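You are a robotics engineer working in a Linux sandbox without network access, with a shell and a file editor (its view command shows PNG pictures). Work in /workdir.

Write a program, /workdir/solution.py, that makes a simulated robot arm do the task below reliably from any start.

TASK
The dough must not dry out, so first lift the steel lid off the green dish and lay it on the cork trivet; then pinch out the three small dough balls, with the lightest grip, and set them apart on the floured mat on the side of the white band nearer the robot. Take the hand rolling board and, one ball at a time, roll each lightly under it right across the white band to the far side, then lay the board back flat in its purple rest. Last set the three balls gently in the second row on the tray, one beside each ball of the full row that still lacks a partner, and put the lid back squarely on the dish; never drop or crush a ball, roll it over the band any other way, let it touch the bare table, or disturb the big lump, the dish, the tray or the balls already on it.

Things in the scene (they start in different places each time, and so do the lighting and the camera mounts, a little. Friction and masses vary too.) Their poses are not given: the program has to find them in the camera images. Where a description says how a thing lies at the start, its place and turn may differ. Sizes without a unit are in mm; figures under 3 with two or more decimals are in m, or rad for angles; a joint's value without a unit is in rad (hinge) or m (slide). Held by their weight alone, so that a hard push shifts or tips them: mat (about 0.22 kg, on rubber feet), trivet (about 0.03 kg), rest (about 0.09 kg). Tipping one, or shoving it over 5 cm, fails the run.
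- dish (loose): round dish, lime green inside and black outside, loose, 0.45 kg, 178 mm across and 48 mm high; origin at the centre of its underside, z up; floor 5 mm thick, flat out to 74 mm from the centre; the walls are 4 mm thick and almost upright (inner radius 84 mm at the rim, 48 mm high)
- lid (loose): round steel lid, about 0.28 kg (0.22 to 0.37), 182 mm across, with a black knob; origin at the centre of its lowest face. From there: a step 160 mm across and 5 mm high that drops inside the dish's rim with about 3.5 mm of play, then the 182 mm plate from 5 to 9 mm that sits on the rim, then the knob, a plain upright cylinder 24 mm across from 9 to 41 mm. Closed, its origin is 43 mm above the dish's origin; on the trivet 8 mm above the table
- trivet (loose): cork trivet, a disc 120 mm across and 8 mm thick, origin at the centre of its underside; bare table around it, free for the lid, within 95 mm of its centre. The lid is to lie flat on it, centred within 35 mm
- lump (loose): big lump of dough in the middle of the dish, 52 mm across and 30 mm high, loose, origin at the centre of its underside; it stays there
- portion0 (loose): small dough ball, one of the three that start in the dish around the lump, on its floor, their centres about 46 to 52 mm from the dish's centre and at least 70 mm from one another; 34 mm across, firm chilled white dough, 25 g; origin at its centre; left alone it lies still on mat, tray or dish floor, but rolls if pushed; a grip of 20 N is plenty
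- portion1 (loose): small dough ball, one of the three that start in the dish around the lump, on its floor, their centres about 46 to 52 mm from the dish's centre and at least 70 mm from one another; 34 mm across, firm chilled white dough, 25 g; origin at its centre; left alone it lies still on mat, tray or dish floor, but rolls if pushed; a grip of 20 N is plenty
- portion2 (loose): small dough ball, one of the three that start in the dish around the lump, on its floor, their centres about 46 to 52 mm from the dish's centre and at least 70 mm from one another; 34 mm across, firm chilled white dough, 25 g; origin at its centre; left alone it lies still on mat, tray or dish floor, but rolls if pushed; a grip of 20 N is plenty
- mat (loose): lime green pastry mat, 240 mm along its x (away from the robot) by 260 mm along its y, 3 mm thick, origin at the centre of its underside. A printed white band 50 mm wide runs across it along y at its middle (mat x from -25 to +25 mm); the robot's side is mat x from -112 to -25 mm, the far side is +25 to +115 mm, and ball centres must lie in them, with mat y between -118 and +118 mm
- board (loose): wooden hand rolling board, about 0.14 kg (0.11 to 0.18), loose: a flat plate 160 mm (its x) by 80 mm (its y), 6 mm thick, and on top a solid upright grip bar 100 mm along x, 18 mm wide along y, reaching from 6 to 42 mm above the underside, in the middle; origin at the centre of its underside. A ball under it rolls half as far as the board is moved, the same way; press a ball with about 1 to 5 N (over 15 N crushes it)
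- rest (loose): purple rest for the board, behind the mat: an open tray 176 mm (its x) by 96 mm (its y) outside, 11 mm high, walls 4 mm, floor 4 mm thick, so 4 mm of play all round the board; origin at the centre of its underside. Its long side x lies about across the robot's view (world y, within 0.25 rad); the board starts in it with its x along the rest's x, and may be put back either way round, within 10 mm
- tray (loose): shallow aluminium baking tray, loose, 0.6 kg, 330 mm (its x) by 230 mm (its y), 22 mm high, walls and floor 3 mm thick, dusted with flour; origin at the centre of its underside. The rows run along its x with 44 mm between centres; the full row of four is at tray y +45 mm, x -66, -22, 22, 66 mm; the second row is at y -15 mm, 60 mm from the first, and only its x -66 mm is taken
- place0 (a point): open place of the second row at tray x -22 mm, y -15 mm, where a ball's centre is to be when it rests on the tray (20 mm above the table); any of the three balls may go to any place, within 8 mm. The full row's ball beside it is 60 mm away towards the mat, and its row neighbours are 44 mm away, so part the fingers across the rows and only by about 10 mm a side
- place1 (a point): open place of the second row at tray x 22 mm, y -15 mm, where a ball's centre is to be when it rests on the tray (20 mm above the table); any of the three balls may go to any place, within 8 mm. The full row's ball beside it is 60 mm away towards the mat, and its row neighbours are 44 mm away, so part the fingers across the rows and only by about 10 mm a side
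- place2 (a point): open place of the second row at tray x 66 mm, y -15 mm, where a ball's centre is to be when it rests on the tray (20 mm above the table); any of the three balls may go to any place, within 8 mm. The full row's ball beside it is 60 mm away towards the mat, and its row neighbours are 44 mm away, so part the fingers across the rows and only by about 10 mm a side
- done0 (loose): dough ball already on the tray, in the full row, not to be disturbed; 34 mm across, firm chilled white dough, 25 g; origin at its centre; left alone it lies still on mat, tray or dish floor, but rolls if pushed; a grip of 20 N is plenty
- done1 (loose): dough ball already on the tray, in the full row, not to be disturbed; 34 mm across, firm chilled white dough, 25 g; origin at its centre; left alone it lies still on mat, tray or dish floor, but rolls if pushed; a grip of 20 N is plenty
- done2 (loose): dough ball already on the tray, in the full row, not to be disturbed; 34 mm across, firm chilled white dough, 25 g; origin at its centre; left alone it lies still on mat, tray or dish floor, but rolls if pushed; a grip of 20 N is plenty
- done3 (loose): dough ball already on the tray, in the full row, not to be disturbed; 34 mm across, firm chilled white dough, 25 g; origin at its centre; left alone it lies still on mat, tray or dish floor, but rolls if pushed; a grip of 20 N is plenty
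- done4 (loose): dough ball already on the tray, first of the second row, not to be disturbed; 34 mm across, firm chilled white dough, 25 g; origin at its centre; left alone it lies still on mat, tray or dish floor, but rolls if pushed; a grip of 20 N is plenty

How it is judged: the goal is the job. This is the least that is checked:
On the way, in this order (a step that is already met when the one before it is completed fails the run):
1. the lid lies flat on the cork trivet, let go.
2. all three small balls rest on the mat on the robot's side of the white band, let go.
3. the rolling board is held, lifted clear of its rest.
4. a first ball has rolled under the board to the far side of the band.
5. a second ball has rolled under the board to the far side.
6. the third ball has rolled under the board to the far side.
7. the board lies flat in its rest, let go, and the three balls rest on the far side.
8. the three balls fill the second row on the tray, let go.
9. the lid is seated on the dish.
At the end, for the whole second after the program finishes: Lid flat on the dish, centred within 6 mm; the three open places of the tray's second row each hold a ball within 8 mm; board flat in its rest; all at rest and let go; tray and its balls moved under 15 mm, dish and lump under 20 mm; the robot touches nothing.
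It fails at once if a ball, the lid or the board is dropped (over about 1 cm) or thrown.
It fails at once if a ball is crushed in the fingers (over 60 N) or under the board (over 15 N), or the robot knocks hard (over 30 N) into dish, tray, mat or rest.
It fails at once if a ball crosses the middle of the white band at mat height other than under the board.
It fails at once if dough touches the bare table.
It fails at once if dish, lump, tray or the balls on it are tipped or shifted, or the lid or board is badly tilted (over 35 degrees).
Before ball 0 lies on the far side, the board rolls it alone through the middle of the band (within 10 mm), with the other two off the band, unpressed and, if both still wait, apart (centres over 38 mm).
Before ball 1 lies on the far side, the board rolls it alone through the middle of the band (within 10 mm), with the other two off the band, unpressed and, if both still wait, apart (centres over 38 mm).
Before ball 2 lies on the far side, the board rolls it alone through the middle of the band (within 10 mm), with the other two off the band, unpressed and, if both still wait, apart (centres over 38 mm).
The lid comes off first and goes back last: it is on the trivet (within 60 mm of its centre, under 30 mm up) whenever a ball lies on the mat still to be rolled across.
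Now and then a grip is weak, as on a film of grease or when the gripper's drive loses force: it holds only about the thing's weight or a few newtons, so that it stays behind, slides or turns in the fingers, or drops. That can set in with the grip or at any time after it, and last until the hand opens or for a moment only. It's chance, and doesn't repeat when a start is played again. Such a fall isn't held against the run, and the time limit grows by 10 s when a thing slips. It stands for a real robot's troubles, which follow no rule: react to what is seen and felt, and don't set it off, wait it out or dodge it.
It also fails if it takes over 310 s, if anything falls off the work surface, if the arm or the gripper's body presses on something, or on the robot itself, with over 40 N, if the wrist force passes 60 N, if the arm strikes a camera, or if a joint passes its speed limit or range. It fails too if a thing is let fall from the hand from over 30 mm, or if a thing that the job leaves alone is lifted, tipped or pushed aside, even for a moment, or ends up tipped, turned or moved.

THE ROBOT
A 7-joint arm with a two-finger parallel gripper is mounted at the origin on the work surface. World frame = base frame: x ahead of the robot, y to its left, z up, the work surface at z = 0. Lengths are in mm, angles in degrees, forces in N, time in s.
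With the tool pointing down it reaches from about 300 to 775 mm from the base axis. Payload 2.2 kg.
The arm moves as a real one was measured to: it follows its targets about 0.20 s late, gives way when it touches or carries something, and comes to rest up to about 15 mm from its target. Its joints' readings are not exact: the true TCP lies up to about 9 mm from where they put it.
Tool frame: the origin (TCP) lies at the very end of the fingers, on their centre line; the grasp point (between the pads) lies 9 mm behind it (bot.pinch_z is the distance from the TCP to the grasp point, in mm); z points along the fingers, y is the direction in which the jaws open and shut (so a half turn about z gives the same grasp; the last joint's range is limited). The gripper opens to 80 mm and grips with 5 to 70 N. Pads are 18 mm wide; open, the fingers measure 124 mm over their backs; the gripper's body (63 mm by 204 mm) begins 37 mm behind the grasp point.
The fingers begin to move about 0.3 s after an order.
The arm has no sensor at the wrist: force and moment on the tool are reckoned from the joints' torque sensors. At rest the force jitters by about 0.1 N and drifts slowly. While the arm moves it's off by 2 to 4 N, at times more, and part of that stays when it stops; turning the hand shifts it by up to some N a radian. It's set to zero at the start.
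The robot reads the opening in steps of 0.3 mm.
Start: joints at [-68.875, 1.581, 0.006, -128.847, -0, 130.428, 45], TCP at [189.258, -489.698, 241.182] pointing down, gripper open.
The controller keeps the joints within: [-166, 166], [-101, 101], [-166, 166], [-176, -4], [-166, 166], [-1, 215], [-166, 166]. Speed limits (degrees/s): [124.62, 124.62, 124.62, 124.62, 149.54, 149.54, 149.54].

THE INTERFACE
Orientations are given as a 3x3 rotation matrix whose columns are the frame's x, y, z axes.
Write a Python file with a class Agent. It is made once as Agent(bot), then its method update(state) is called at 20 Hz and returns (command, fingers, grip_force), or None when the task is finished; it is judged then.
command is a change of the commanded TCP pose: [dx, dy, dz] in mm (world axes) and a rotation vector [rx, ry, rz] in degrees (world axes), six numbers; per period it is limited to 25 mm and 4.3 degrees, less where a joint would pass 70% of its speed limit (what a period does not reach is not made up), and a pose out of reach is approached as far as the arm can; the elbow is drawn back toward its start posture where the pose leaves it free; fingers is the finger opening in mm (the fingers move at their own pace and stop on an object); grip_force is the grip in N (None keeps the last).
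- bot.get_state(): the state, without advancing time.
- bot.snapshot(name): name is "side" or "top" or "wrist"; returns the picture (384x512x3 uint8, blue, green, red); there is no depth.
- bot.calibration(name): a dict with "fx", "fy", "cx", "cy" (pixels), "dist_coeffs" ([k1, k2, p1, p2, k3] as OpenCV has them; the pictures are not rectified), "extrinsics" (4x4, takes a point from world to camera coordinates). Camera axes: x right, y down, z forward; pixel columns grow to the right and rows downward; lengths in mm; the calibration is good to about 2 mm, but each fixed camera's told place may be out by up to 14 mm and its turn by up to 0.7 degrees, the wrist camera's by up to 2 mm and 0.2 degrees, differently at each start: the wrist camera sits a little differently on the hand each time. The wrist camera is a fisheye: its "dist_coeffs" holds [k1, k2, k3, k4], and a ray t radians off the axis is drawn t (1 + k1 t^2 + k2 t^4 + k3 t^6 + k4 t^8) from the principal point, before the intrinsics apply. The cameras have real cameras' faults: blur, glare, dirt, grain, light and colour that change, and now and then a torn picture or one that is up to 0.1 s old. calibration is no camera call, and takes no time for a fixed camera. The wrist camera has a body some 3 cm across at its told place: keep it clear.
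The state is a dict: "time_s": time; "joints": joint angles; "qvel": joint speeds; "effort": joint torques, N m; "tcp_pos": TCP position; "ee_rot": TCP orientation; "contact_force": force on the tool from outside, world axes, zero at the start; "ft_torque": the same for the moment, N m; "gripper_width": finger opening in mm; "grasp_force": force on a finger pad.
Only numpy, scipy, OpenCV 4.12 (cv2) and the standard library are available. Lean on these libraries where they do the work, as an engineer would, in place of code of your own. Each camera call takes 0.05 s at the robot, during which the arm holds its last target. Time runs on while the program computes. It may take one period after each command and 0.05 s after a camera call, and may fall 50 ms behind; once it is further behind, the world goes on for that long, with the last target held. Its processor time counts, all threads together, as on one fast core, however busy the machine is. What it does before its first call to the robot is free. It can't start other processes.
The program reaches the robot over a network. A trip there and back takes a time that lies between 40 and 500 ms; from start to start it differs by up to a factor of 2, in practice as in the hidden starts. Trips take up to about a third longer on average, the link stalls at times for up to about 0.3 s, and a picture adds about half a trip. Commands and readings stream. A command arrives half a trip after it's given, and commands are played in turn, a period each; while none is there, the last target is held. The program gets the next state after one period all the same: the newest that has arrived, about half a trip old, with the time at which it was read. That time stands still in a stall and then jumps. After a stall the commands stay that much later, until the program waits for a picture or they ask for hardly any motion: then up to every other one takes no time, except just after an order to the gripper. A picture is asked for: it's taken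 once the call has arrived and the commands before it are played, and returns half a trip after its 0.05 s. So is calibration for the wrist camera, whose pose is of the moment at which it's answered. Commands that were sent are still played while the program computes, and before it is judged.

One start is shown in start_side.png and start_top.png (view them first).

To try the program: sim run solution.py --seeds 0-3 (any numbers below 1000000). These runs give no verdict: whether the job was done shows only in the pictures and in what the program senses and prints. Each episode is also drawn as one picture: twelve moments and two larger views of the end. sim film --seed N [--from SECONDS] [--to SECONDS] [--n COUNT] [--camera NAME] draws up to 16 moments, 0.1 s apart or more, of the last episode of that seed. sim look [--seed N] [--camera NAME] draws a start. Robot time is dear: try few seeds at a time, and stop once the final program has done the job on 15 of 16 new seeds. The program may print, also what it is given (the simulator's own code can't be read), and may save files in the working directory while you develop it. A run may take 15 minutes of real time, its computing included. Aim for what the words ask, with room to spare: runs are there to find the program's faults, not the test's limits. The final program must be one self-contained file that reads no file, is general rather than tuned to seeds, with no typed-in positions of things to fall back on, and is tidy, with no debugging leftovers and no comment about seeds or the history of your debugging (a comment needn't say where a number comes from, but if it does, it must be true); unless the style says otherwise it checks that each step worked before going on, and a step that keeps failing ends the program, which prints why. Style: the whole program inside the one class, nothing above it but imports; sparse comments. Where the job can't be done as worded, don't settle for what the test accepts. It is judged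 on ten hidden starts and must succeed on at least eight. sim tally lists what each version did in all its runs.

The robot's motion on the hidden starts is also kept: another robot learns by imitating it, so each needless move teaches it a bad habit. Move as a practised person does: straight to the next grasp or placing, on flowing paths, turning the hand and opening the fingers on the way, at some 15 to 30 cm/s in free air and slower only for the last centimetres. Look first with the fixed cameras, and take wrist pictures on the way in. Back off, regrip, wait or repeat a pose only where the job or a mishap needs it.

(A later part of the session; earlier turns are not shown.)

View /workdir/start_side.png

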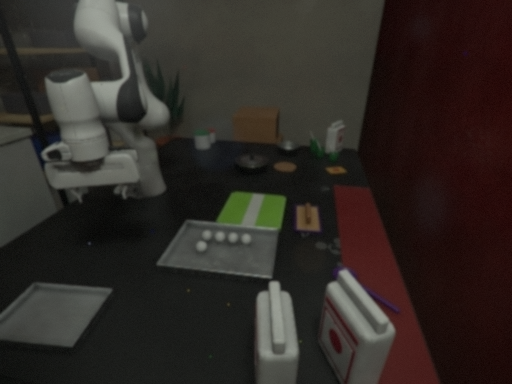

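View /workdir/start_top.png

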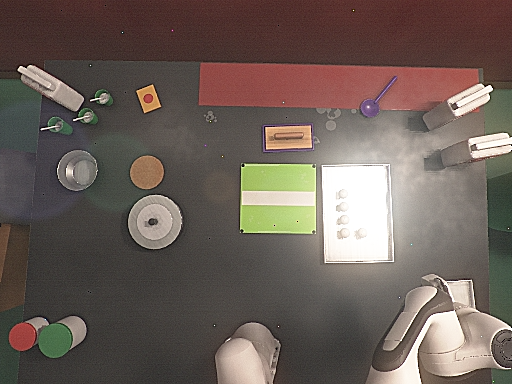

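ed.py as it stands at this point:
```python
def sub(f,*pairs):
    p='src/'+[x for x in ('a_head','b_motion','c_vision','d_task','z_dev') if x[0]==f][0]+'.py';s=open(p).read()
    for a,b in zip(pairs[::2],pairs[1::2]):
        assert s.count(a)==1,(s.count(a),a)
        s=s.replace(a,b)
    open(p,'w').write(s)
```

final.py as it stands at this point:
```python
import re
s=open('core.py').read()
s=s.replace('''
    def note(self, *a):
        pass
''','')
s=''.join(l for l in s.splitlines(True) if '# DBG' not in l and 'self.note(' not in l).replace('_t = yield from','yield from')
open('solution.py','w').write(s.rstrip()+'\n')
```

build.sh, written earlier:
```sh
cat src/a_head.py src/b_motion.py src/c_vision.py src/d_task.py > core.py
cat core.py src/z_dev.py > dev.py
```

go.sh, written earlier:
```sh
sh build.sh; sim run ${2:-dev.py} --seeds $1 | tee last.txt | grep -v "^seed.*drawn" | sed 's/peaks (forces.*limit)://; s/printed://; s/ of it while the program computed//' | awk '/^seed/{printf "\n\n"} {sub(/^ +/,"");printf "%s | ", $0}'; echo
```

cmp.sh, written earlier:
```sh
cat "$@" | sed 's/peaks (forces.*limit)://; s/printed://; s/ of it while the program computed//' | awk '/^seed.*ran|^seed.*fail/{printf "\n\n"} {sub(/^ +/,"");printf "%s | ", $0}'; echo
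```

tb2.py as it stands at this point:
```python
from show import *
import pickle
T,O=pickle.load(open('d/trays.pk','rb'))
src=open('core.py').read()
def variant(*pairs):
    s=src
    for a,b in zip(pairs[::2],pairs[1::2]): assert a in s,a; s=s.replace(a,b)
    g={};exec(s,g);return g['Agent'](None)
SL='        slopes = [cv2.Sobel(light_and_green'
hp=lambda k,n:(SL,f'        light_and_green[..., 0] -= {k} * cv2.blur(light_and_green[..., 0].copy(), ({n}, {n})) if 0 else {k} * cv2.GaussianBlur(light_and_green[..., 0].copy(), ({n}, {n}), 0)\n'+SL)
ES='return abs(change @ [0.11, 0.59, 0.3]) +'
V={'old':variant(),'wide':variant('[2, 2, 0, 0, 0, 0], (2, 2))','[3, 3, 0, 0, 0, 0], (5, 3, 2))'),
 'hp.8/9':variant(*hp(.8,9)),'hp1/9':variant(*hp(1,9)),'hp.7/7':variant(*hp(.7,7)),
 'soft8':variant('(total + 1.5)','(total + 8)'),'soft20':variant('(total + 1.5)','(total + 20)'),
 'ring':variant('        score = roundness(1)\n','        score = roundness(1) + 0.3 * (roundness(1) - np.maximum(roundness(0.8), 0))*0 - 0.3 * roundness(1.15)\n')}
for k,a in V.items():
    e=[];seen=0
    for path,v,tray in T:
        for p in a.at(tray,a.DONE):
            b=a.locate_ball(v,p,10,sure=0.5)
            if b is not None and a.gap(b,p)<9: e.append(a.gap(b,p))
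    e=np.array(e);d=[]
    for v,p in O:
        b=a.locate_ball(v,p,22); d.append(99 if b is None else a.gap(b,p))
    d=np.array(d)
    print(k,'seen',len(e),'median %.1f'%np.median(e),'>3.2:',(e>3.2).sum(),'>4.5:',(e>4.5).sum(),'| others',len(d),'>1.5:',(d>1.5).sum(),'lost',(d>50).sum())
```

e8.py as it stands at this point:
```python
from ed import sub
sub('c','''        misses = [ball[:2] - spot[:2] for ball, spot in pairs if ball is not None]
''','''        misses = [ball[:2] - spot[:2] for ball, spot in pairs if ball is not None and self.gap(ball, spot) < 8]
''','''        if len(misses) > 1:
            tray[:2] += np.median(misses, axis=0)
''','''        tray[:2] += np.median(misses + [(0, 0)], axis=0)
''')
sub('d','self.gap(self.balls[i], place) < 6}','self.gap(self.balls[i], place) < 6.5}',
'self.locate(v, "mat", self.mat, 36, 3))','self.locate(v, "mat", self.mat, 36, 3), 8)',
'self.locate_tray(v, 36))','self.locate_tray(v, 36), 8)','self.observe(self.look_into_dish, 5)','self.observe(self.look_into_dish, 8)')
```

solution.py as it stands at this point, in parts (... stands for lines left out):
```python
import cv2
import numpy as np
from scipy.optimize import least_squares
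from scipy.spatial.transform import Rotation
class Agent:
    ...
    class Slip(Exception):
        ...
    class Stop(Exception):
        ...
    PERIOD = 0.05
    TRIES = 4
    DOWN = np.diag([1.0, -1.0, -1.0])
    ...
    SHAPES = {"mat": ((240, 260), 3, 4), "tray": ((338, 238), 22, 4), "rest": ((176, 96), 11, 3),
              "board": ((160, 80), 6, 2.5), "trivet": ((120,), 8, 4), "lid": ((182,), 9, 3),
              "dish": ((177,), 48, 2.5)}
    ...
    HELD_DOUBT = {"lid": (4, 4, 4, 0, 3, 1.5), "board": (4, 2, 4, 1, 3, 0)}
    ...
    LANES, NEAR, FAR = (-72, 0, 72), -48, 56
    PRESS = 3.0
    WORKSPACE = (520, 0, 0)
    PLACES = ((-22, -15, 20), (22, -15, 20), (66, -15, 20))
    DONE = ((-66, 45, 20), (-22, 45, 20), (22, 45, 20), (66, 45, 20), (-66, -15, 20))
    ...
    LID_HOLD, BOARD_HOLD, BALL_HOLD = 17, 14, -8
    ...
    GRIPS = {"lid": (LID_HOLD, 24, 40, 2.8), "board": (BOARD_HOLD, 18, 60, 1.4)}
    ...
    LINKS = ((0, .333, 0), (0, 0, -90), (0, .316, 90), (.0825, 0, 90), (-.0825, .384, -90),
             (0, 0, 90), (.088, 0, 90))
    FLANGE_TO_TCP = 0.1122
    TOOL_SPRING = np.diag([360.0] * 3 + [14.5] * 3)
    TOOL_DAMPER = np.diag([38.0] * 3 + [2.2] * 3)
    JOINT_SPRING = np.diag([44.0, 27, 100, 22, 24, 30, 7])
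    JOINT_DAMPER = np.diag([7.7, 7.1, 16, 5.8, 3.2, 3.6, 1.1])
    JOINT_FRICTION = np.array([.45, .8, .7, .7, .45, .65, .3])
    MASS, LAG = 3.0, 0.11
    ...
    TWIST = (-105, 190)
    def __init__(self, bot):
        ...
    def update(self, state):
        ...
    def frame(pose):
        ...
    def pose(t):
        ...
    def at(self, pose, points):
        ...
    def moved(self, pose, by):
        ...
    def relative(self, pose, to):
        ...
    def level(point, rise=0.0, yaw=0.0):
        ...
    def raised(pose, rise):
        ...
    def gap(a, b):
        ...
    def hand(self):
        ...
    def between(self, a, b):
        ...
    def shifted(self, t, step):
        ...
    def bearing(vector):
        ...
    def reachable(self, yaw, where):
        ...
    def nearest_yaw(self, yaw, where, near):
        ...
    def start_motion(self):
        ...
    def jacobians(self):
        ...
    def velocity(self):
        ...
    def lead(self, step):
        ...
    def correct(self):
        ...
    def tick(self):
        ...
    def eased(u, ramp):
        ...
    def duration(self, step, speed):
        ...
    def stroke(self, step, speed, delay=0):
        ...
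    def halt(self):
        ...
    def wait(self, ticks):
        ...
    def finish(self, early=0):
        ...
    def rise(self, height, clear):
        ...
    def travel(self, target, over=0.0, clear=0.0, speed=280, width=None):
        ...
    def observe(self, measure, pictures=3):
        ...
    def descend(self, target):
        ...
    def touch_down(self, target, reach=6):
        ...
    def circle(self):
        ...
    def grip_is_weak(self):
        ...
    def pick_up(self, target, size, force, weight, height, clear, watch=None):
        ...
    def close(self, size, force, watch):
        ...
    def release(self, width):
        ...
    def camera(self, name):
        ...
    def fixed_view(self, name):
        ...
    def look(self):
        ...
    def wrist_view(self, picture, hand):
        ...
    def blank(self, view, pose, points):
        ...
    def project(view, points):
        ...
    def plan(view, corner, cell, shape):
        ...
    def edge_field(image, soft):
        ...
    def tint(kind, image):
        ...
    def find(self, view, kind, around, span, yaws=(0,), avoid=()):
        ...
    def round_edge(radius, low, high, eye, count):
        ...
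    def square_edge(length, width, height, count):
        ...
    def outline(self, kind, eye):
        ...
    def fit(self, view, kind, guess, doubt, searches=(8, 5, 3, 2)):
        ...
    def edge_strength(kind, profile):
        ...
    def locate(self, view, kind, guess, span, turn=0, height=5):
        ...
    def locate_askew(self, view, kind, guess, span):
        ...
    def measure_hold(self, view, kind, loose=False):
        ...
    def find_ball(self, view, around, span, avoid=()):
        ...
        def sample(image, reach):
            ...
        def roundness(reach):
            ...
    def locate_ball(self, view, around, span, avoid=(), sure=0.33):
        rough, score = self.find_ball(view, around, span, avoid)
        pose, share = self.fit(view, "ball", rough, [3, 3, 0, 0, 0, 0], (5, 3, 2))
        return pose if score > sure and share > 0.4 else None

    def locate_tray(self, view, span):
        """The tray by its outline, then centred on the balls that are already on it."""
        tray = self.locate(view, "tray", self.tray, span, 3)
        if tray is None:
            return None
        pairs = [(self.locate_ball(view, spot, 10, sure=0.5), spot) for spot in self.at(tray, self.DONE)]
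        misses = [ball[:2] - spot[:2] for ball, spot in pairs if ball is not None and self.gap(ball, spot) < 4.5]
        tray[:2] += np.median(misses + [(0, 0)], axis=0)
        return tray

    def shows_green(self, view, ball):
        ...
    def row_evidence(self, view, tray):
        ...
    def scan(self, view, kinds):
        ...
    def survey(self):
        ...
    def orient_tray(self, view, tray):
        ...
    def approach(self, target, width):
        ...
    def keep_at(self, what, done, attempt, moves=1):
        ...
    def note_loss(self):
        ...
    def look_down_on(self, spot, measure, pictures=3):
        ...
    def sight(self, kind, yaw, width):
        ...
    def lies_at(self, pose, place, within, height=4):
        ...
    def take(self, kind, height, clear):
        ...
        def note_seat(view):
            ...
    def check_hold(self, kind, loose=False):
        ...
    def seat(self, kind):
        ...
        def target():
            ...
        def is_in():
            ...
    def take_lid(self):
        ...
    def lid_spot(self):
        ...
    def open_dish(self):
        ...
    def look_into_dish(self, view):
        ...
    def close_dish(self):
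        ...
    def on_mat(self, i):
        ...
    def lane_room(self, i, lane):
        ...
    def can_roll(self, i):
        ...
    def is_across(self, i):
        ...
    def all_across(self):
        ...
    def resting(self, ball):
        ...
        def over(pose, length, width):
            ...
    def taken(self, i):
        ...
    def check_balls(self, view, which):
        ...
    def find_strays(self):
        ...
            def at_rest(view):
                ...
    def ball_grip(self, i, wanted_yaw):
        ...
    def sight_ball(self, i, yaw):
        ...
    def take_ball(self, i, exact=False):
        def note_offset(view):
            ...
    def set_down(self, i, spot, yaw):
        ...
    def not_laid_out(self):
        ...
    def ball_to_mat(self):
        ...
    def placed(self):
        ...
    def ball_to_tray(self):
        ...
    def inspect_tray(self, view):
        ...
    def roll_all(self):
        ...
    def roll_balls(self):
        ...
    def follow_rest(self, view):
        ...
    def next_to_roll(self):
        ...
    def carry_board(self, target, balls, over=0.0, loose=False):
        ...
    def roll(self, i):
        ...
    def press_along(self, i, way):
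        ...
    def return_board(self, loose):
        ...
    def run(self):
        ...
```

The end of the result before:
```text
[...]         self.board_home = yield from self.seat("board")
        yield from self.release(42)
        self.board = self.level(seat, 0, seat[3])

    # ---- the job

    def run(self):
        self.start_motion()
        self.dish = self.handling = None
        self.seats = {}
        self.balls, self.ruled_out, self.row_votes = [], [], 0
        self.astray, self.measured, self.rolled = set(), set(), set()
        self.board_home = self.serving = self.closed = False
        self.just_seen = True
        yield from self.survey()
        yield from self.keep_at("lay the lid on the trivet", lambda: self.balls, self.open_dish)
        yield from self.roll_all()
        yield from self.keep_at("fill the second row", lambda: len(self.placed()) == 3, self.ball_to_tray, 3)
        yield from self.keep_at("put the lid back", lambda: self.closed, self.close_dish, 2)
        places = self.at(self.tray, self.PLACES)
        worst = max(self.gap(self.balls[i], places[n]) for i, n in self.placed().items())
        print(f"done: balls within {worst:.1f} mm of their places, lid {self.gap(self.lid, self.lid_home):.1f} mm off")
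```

```bash
cd /workdir; python3 - <<'E'
from ed import sub
sub('c','[2, 2, 0, 0, 0, 0], (2, 2))','[3, 3, 0, 0, 0, 0], (5, 3, 2))')
sub('c','self.gap(ball, spot) < 8]','self.gap(ball, spot) < 4.5]')
E
sh build.sh; python3 final.py; awk 'length>120' solution.py; python3 -m pyflakes solution.py; wc -l solution.py; grep -n "DBG\|note(\|_t\b" solution.py; sim run solution.py --seeds 200-203 > f200.txt; sh cmp.sh f200.txt; sim tally | tail -3
```

```text
1214 solution.py


seed 200: ran (111.04 s, 0.82 s) | {'wrist_N': 5.06, 'joint_speed': 0.57} |  | weak grip, taking it afresh | lost the grip while trying to set the balls on the mat | weak grip, taking it afresh | done: balls within 2.5 mm of their places, lid 1.4 mm off | 

seed 201: ran (100.76 s, 0.68 s) | {'wrist_N': 4.04, 'joint_speed': 0.57} |  | done: balls within 1.8 mm of their places, lid 1.8 mm off | 

seed 202: ran (100.85 s, 0.52 s) | {'wrist_N': 4.26, 'joint_speed': 0.52} |  | done: balls within 2.1 mm of their places, lid 1.0 mm off | 

seed 203: ran (105.2 s, 0.57 s) | {'wrist_N': 5.23, 'joint_speed': 0.59} |  | done: balls within 3.4 mm of their places, lid 0.8 mm off | seed 200 drawn, picture: /workdir/pics/film_63_200.png | seed 201 drawn, picture: /workdir/pics/film_63_201.png | seed 202 drawn, picture: /workdir/pics/film_63_202.png | seed 203 drawn, picture: /workdir/pics/film_63_203.png | 4 run | 
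version 26, dev.py: 1 runs, on seeds 44; peak wrist force 4 N, highest fall 0 mm, largest shift of a thing to be left alone 8 mm
version 27, dev.py: 3 runs, on seeds 44,62,113; peak wrist force 5 N, highest fall 0 mm, largest shift of a thing to be left alone 0 mm
version 28, solution.py as it stands: 4 runs, on seeds 200-203; peak wrist force 5 N, highest fall 0 mm, largest shift of a thing to be left alone 0 mm
```

View /workdir/pics/film_63_200.png

```bash
cd /workdir; sim run solution.py --seeds 204-207 > f204.txt; sh cmp.sh f204.txt; sim tally | tail -1
```

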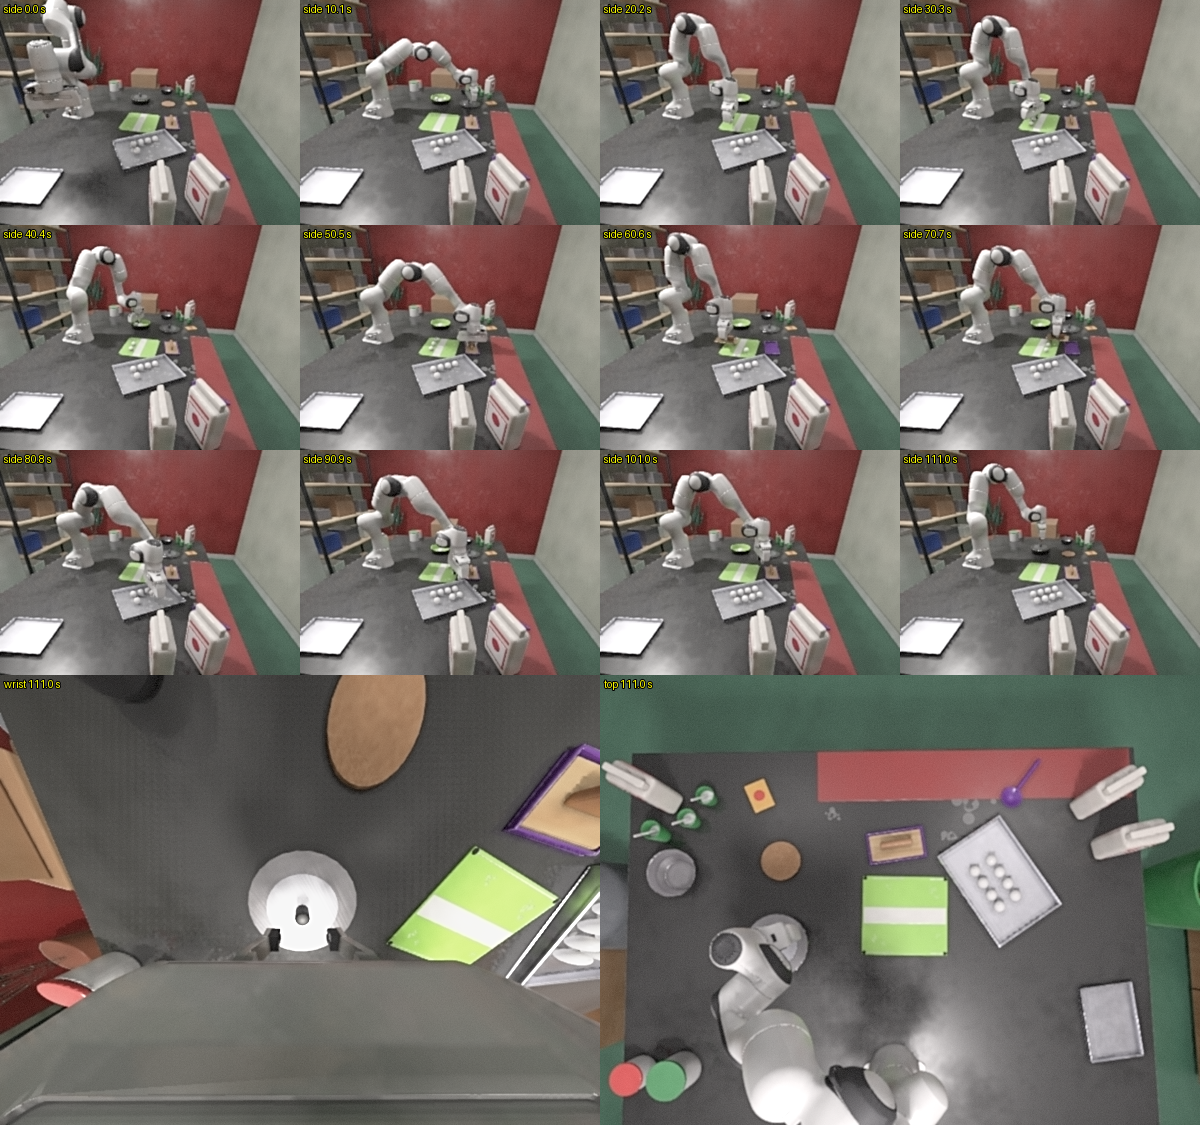

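```text


seed 204: ran (99.56 s, 0.7 s) | {'wrist_N': 4.08, 'joint_speed': 0.51} |  | done: balls within 2.4 mm of their places, lid 0.5 mm off | 

seed 205: ran (124.15 s, 0.88 s) | {'wrist_N': 3.84, 'joint_speed': 0.58} |  | weak grip, taking it afresh | the board lost the ball | done: balls within 3.5 mm of their places, lid 0.5 mm off | 

seed 206: ran (105.41 s, 0.78 s) | {'wrist_N': 4.84, 'joint_speed': 0.55} |  | weak grip, taking it afresh | weak grip, taking it afresh | done: balls within 3.0 mm of their places, lid 1.1 mm off | 

seed 207: ran (101.23 s, 0.73 s) | {'wrist_N': 4.51, 'joint_speed': 0.56} |  | done: balls within 2.7 mm of their places, lid 0.8 mm off | seed 204 drawn, picture: /workdir/pics/film_67_204.png | seed 205 drawn, picture: /workdir/pics/film_67_205.png | seed 206 drawn, picture: /workdir/pics/film_67_206.png | seed 207 drawn, picture: /workdir/pics/film_67_207.png | 4 run | 
version 28, solution.py as it stands: 8 runs, on seeds 200-207; peak wrist force 5 N, highest fall 0 mm, largest shift of a thing to be left alone 0 mm
```

```bash
cd /workdir; cat f200.txt | head -12; sim film --seed 200 --from 26 --to 42 --n 16 --camera wrist; sim film --seed 205 --from 48 --to 93 --n 16 --camera side
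```

```text
seed 200: ran (111.04 s, 0.82 s of it while the program computed)
  peaks (forces smoothed over 0.04 s; joint_speed as a share of its limit): {'wrist_N': 5.06, 'joint_speed': 0.57}
  printed:
    weak grip, taking it afresh
    lost the grip while trying to set the balls on the mat
    weak grip, taking it afresh
    done: balls within 2.5 mm of their places, lid 1.4 mm off
seed 201: ran (100.76 s, 0.68 s of it while the program computed)
  peaks (forces smoothed over 0.04 s; joint_speed as a share of its limit): {'wrist_N': 4.04, 'joint_speed': 0.57}
  printed:
    done: balls within 1.8 mm of their places, lid 1.8 mm off
seed 202: ran (100.85 s, 0.52 s of it while the program computed)
picture: /workdir/pics/part_15_200.png
picture: /workdir/pics/part_16_205.png
```

View /workdir/pics/part_15_200.png

View /workdir/pics/part_16_205.png

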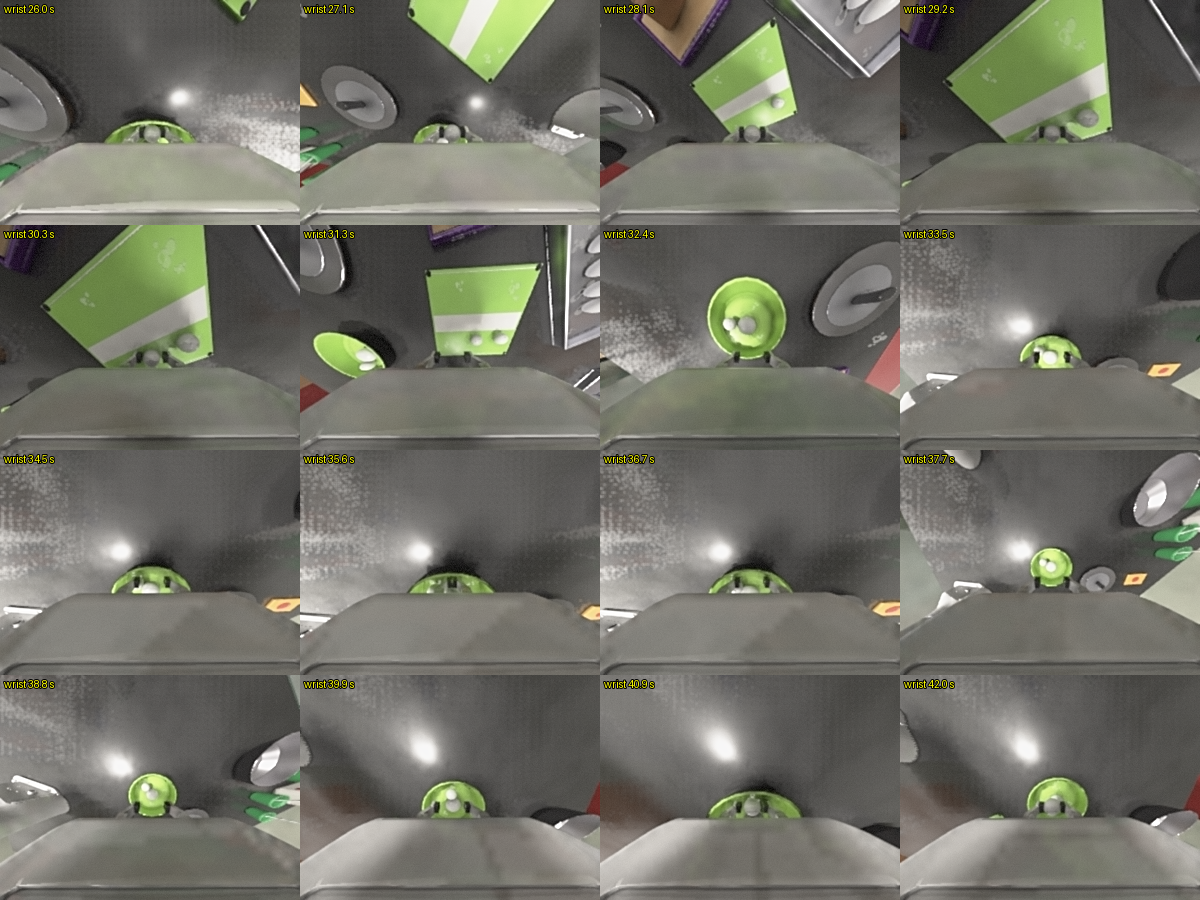

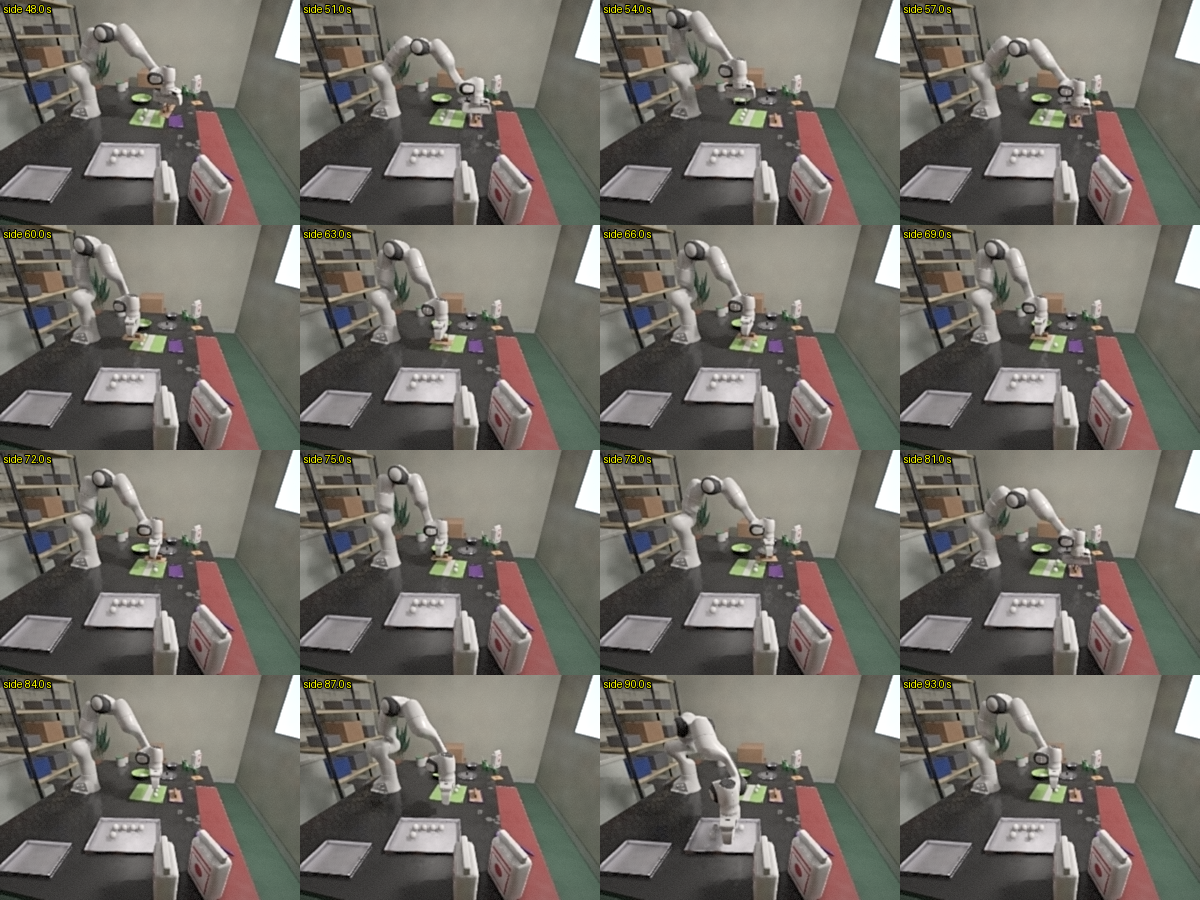

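```bash
cd /workdir; sim film --seed 200 --from 33 --to 36 --n 4 --camera wrist; sim film --seed 205 --from 40.5 --to 48 --n 16 --camera wrist; cat go.sh; cat src/z_dev.py | head -120
```

```text
picture: /workdir/pics/part_17_200.png
picture: /workdir/pics/part_18_205.png
sh build.sh; sim run ${2:-dev.py} --seeds $1 | tee last.txt | grep -v "^seed.*drawn" | sed 's/peaks (forces.*limit)://; s/printed://; s/ of it while the program computed//' | awk '/^seed/{printf "\n\n"} {sub(/^ +/,"");printf "%s | ", $0}'; echo


import pickle, time, traceback
np.set_printoptions(precision=1, suppress=True, linewidth=200)
Base = Agent
class Spy:
    def __init__(s, bot, f): s.b, s.f = bot, f
    def snapshot(s, n):
        im = s.b.snapshot(n); pickle.dump(('p', n, im, s.b.get_state()), s.f); return im
    def calibration(s, n):
        c = s.b.calibration(n); pickle.dump(('c', n, c, s.b.get_state()), s.f); return c
    def get_state(s): return s.b.get_state()
class Agent(Base):
    def __init__(s, bot):
        name = 'd/r%d.pkl' % (int(time.time()) % 10 ** 5 * 1000 + int.from_bytes(__import__('os').urandom(2),'big') % 1000); print('LOG', name)
        s.f = open(name, 'wb'); s.tag = ''
        super().__init__(Spy(bot, s.f))
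    def update(s, st):
        try: r = super().update(st)
        except Exception: print(traceback.format_exc()[-700:]); r = None
        if r is not None:
            r = s.inject(r)
            g = s.program; tag = []
            while g is not None: tag.append(g.gi_code.co_name); g = g.gi_yieldfrom
            pickle.dump(('s', st, s.ref.copy(), tag[1:-1], r, s.trim.copy(), s.load), s.f)
        s.f.flush()
        return r
    FAULTS = []
    def inject(s, r):
        """FAULTS: (function, ticks after the grip); each opens the fingers once for a moment."""
        g = s.program; tag = []
        while g is not None: tag.append(g.gi_code.co_name); g = g.gi_yieldfrom
        s.age = getattr(s, 'age', 0) + 1 if s.held_width else 0
        if getattr(s, 'left', 0) > 0:
            s.left -= 1
            return r[0], s.wide, r[2]
        if s.FAULTS and s.FAULTS[0][0] in tag and s.age == s.FAULTS[0][1]:
            print('INJECT', s.FAULTS.pop(0), round(s.state['time_s'], 1), s.state['tcp_pos']); s.left, s.wide = 5, s.held_width + 3
        return r
    def note(s, view, *a):
        pickle.dump(('n', s.state['time_s'], {k: v for k, v in view.items() if k != 'image'}, *[np.copy(x) if isinstance(x, np.ndarray) else x for x in a]), s.f)
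```

View /workdir/pics/part_17_200.png

View /workdir/pics/part_18_205.png

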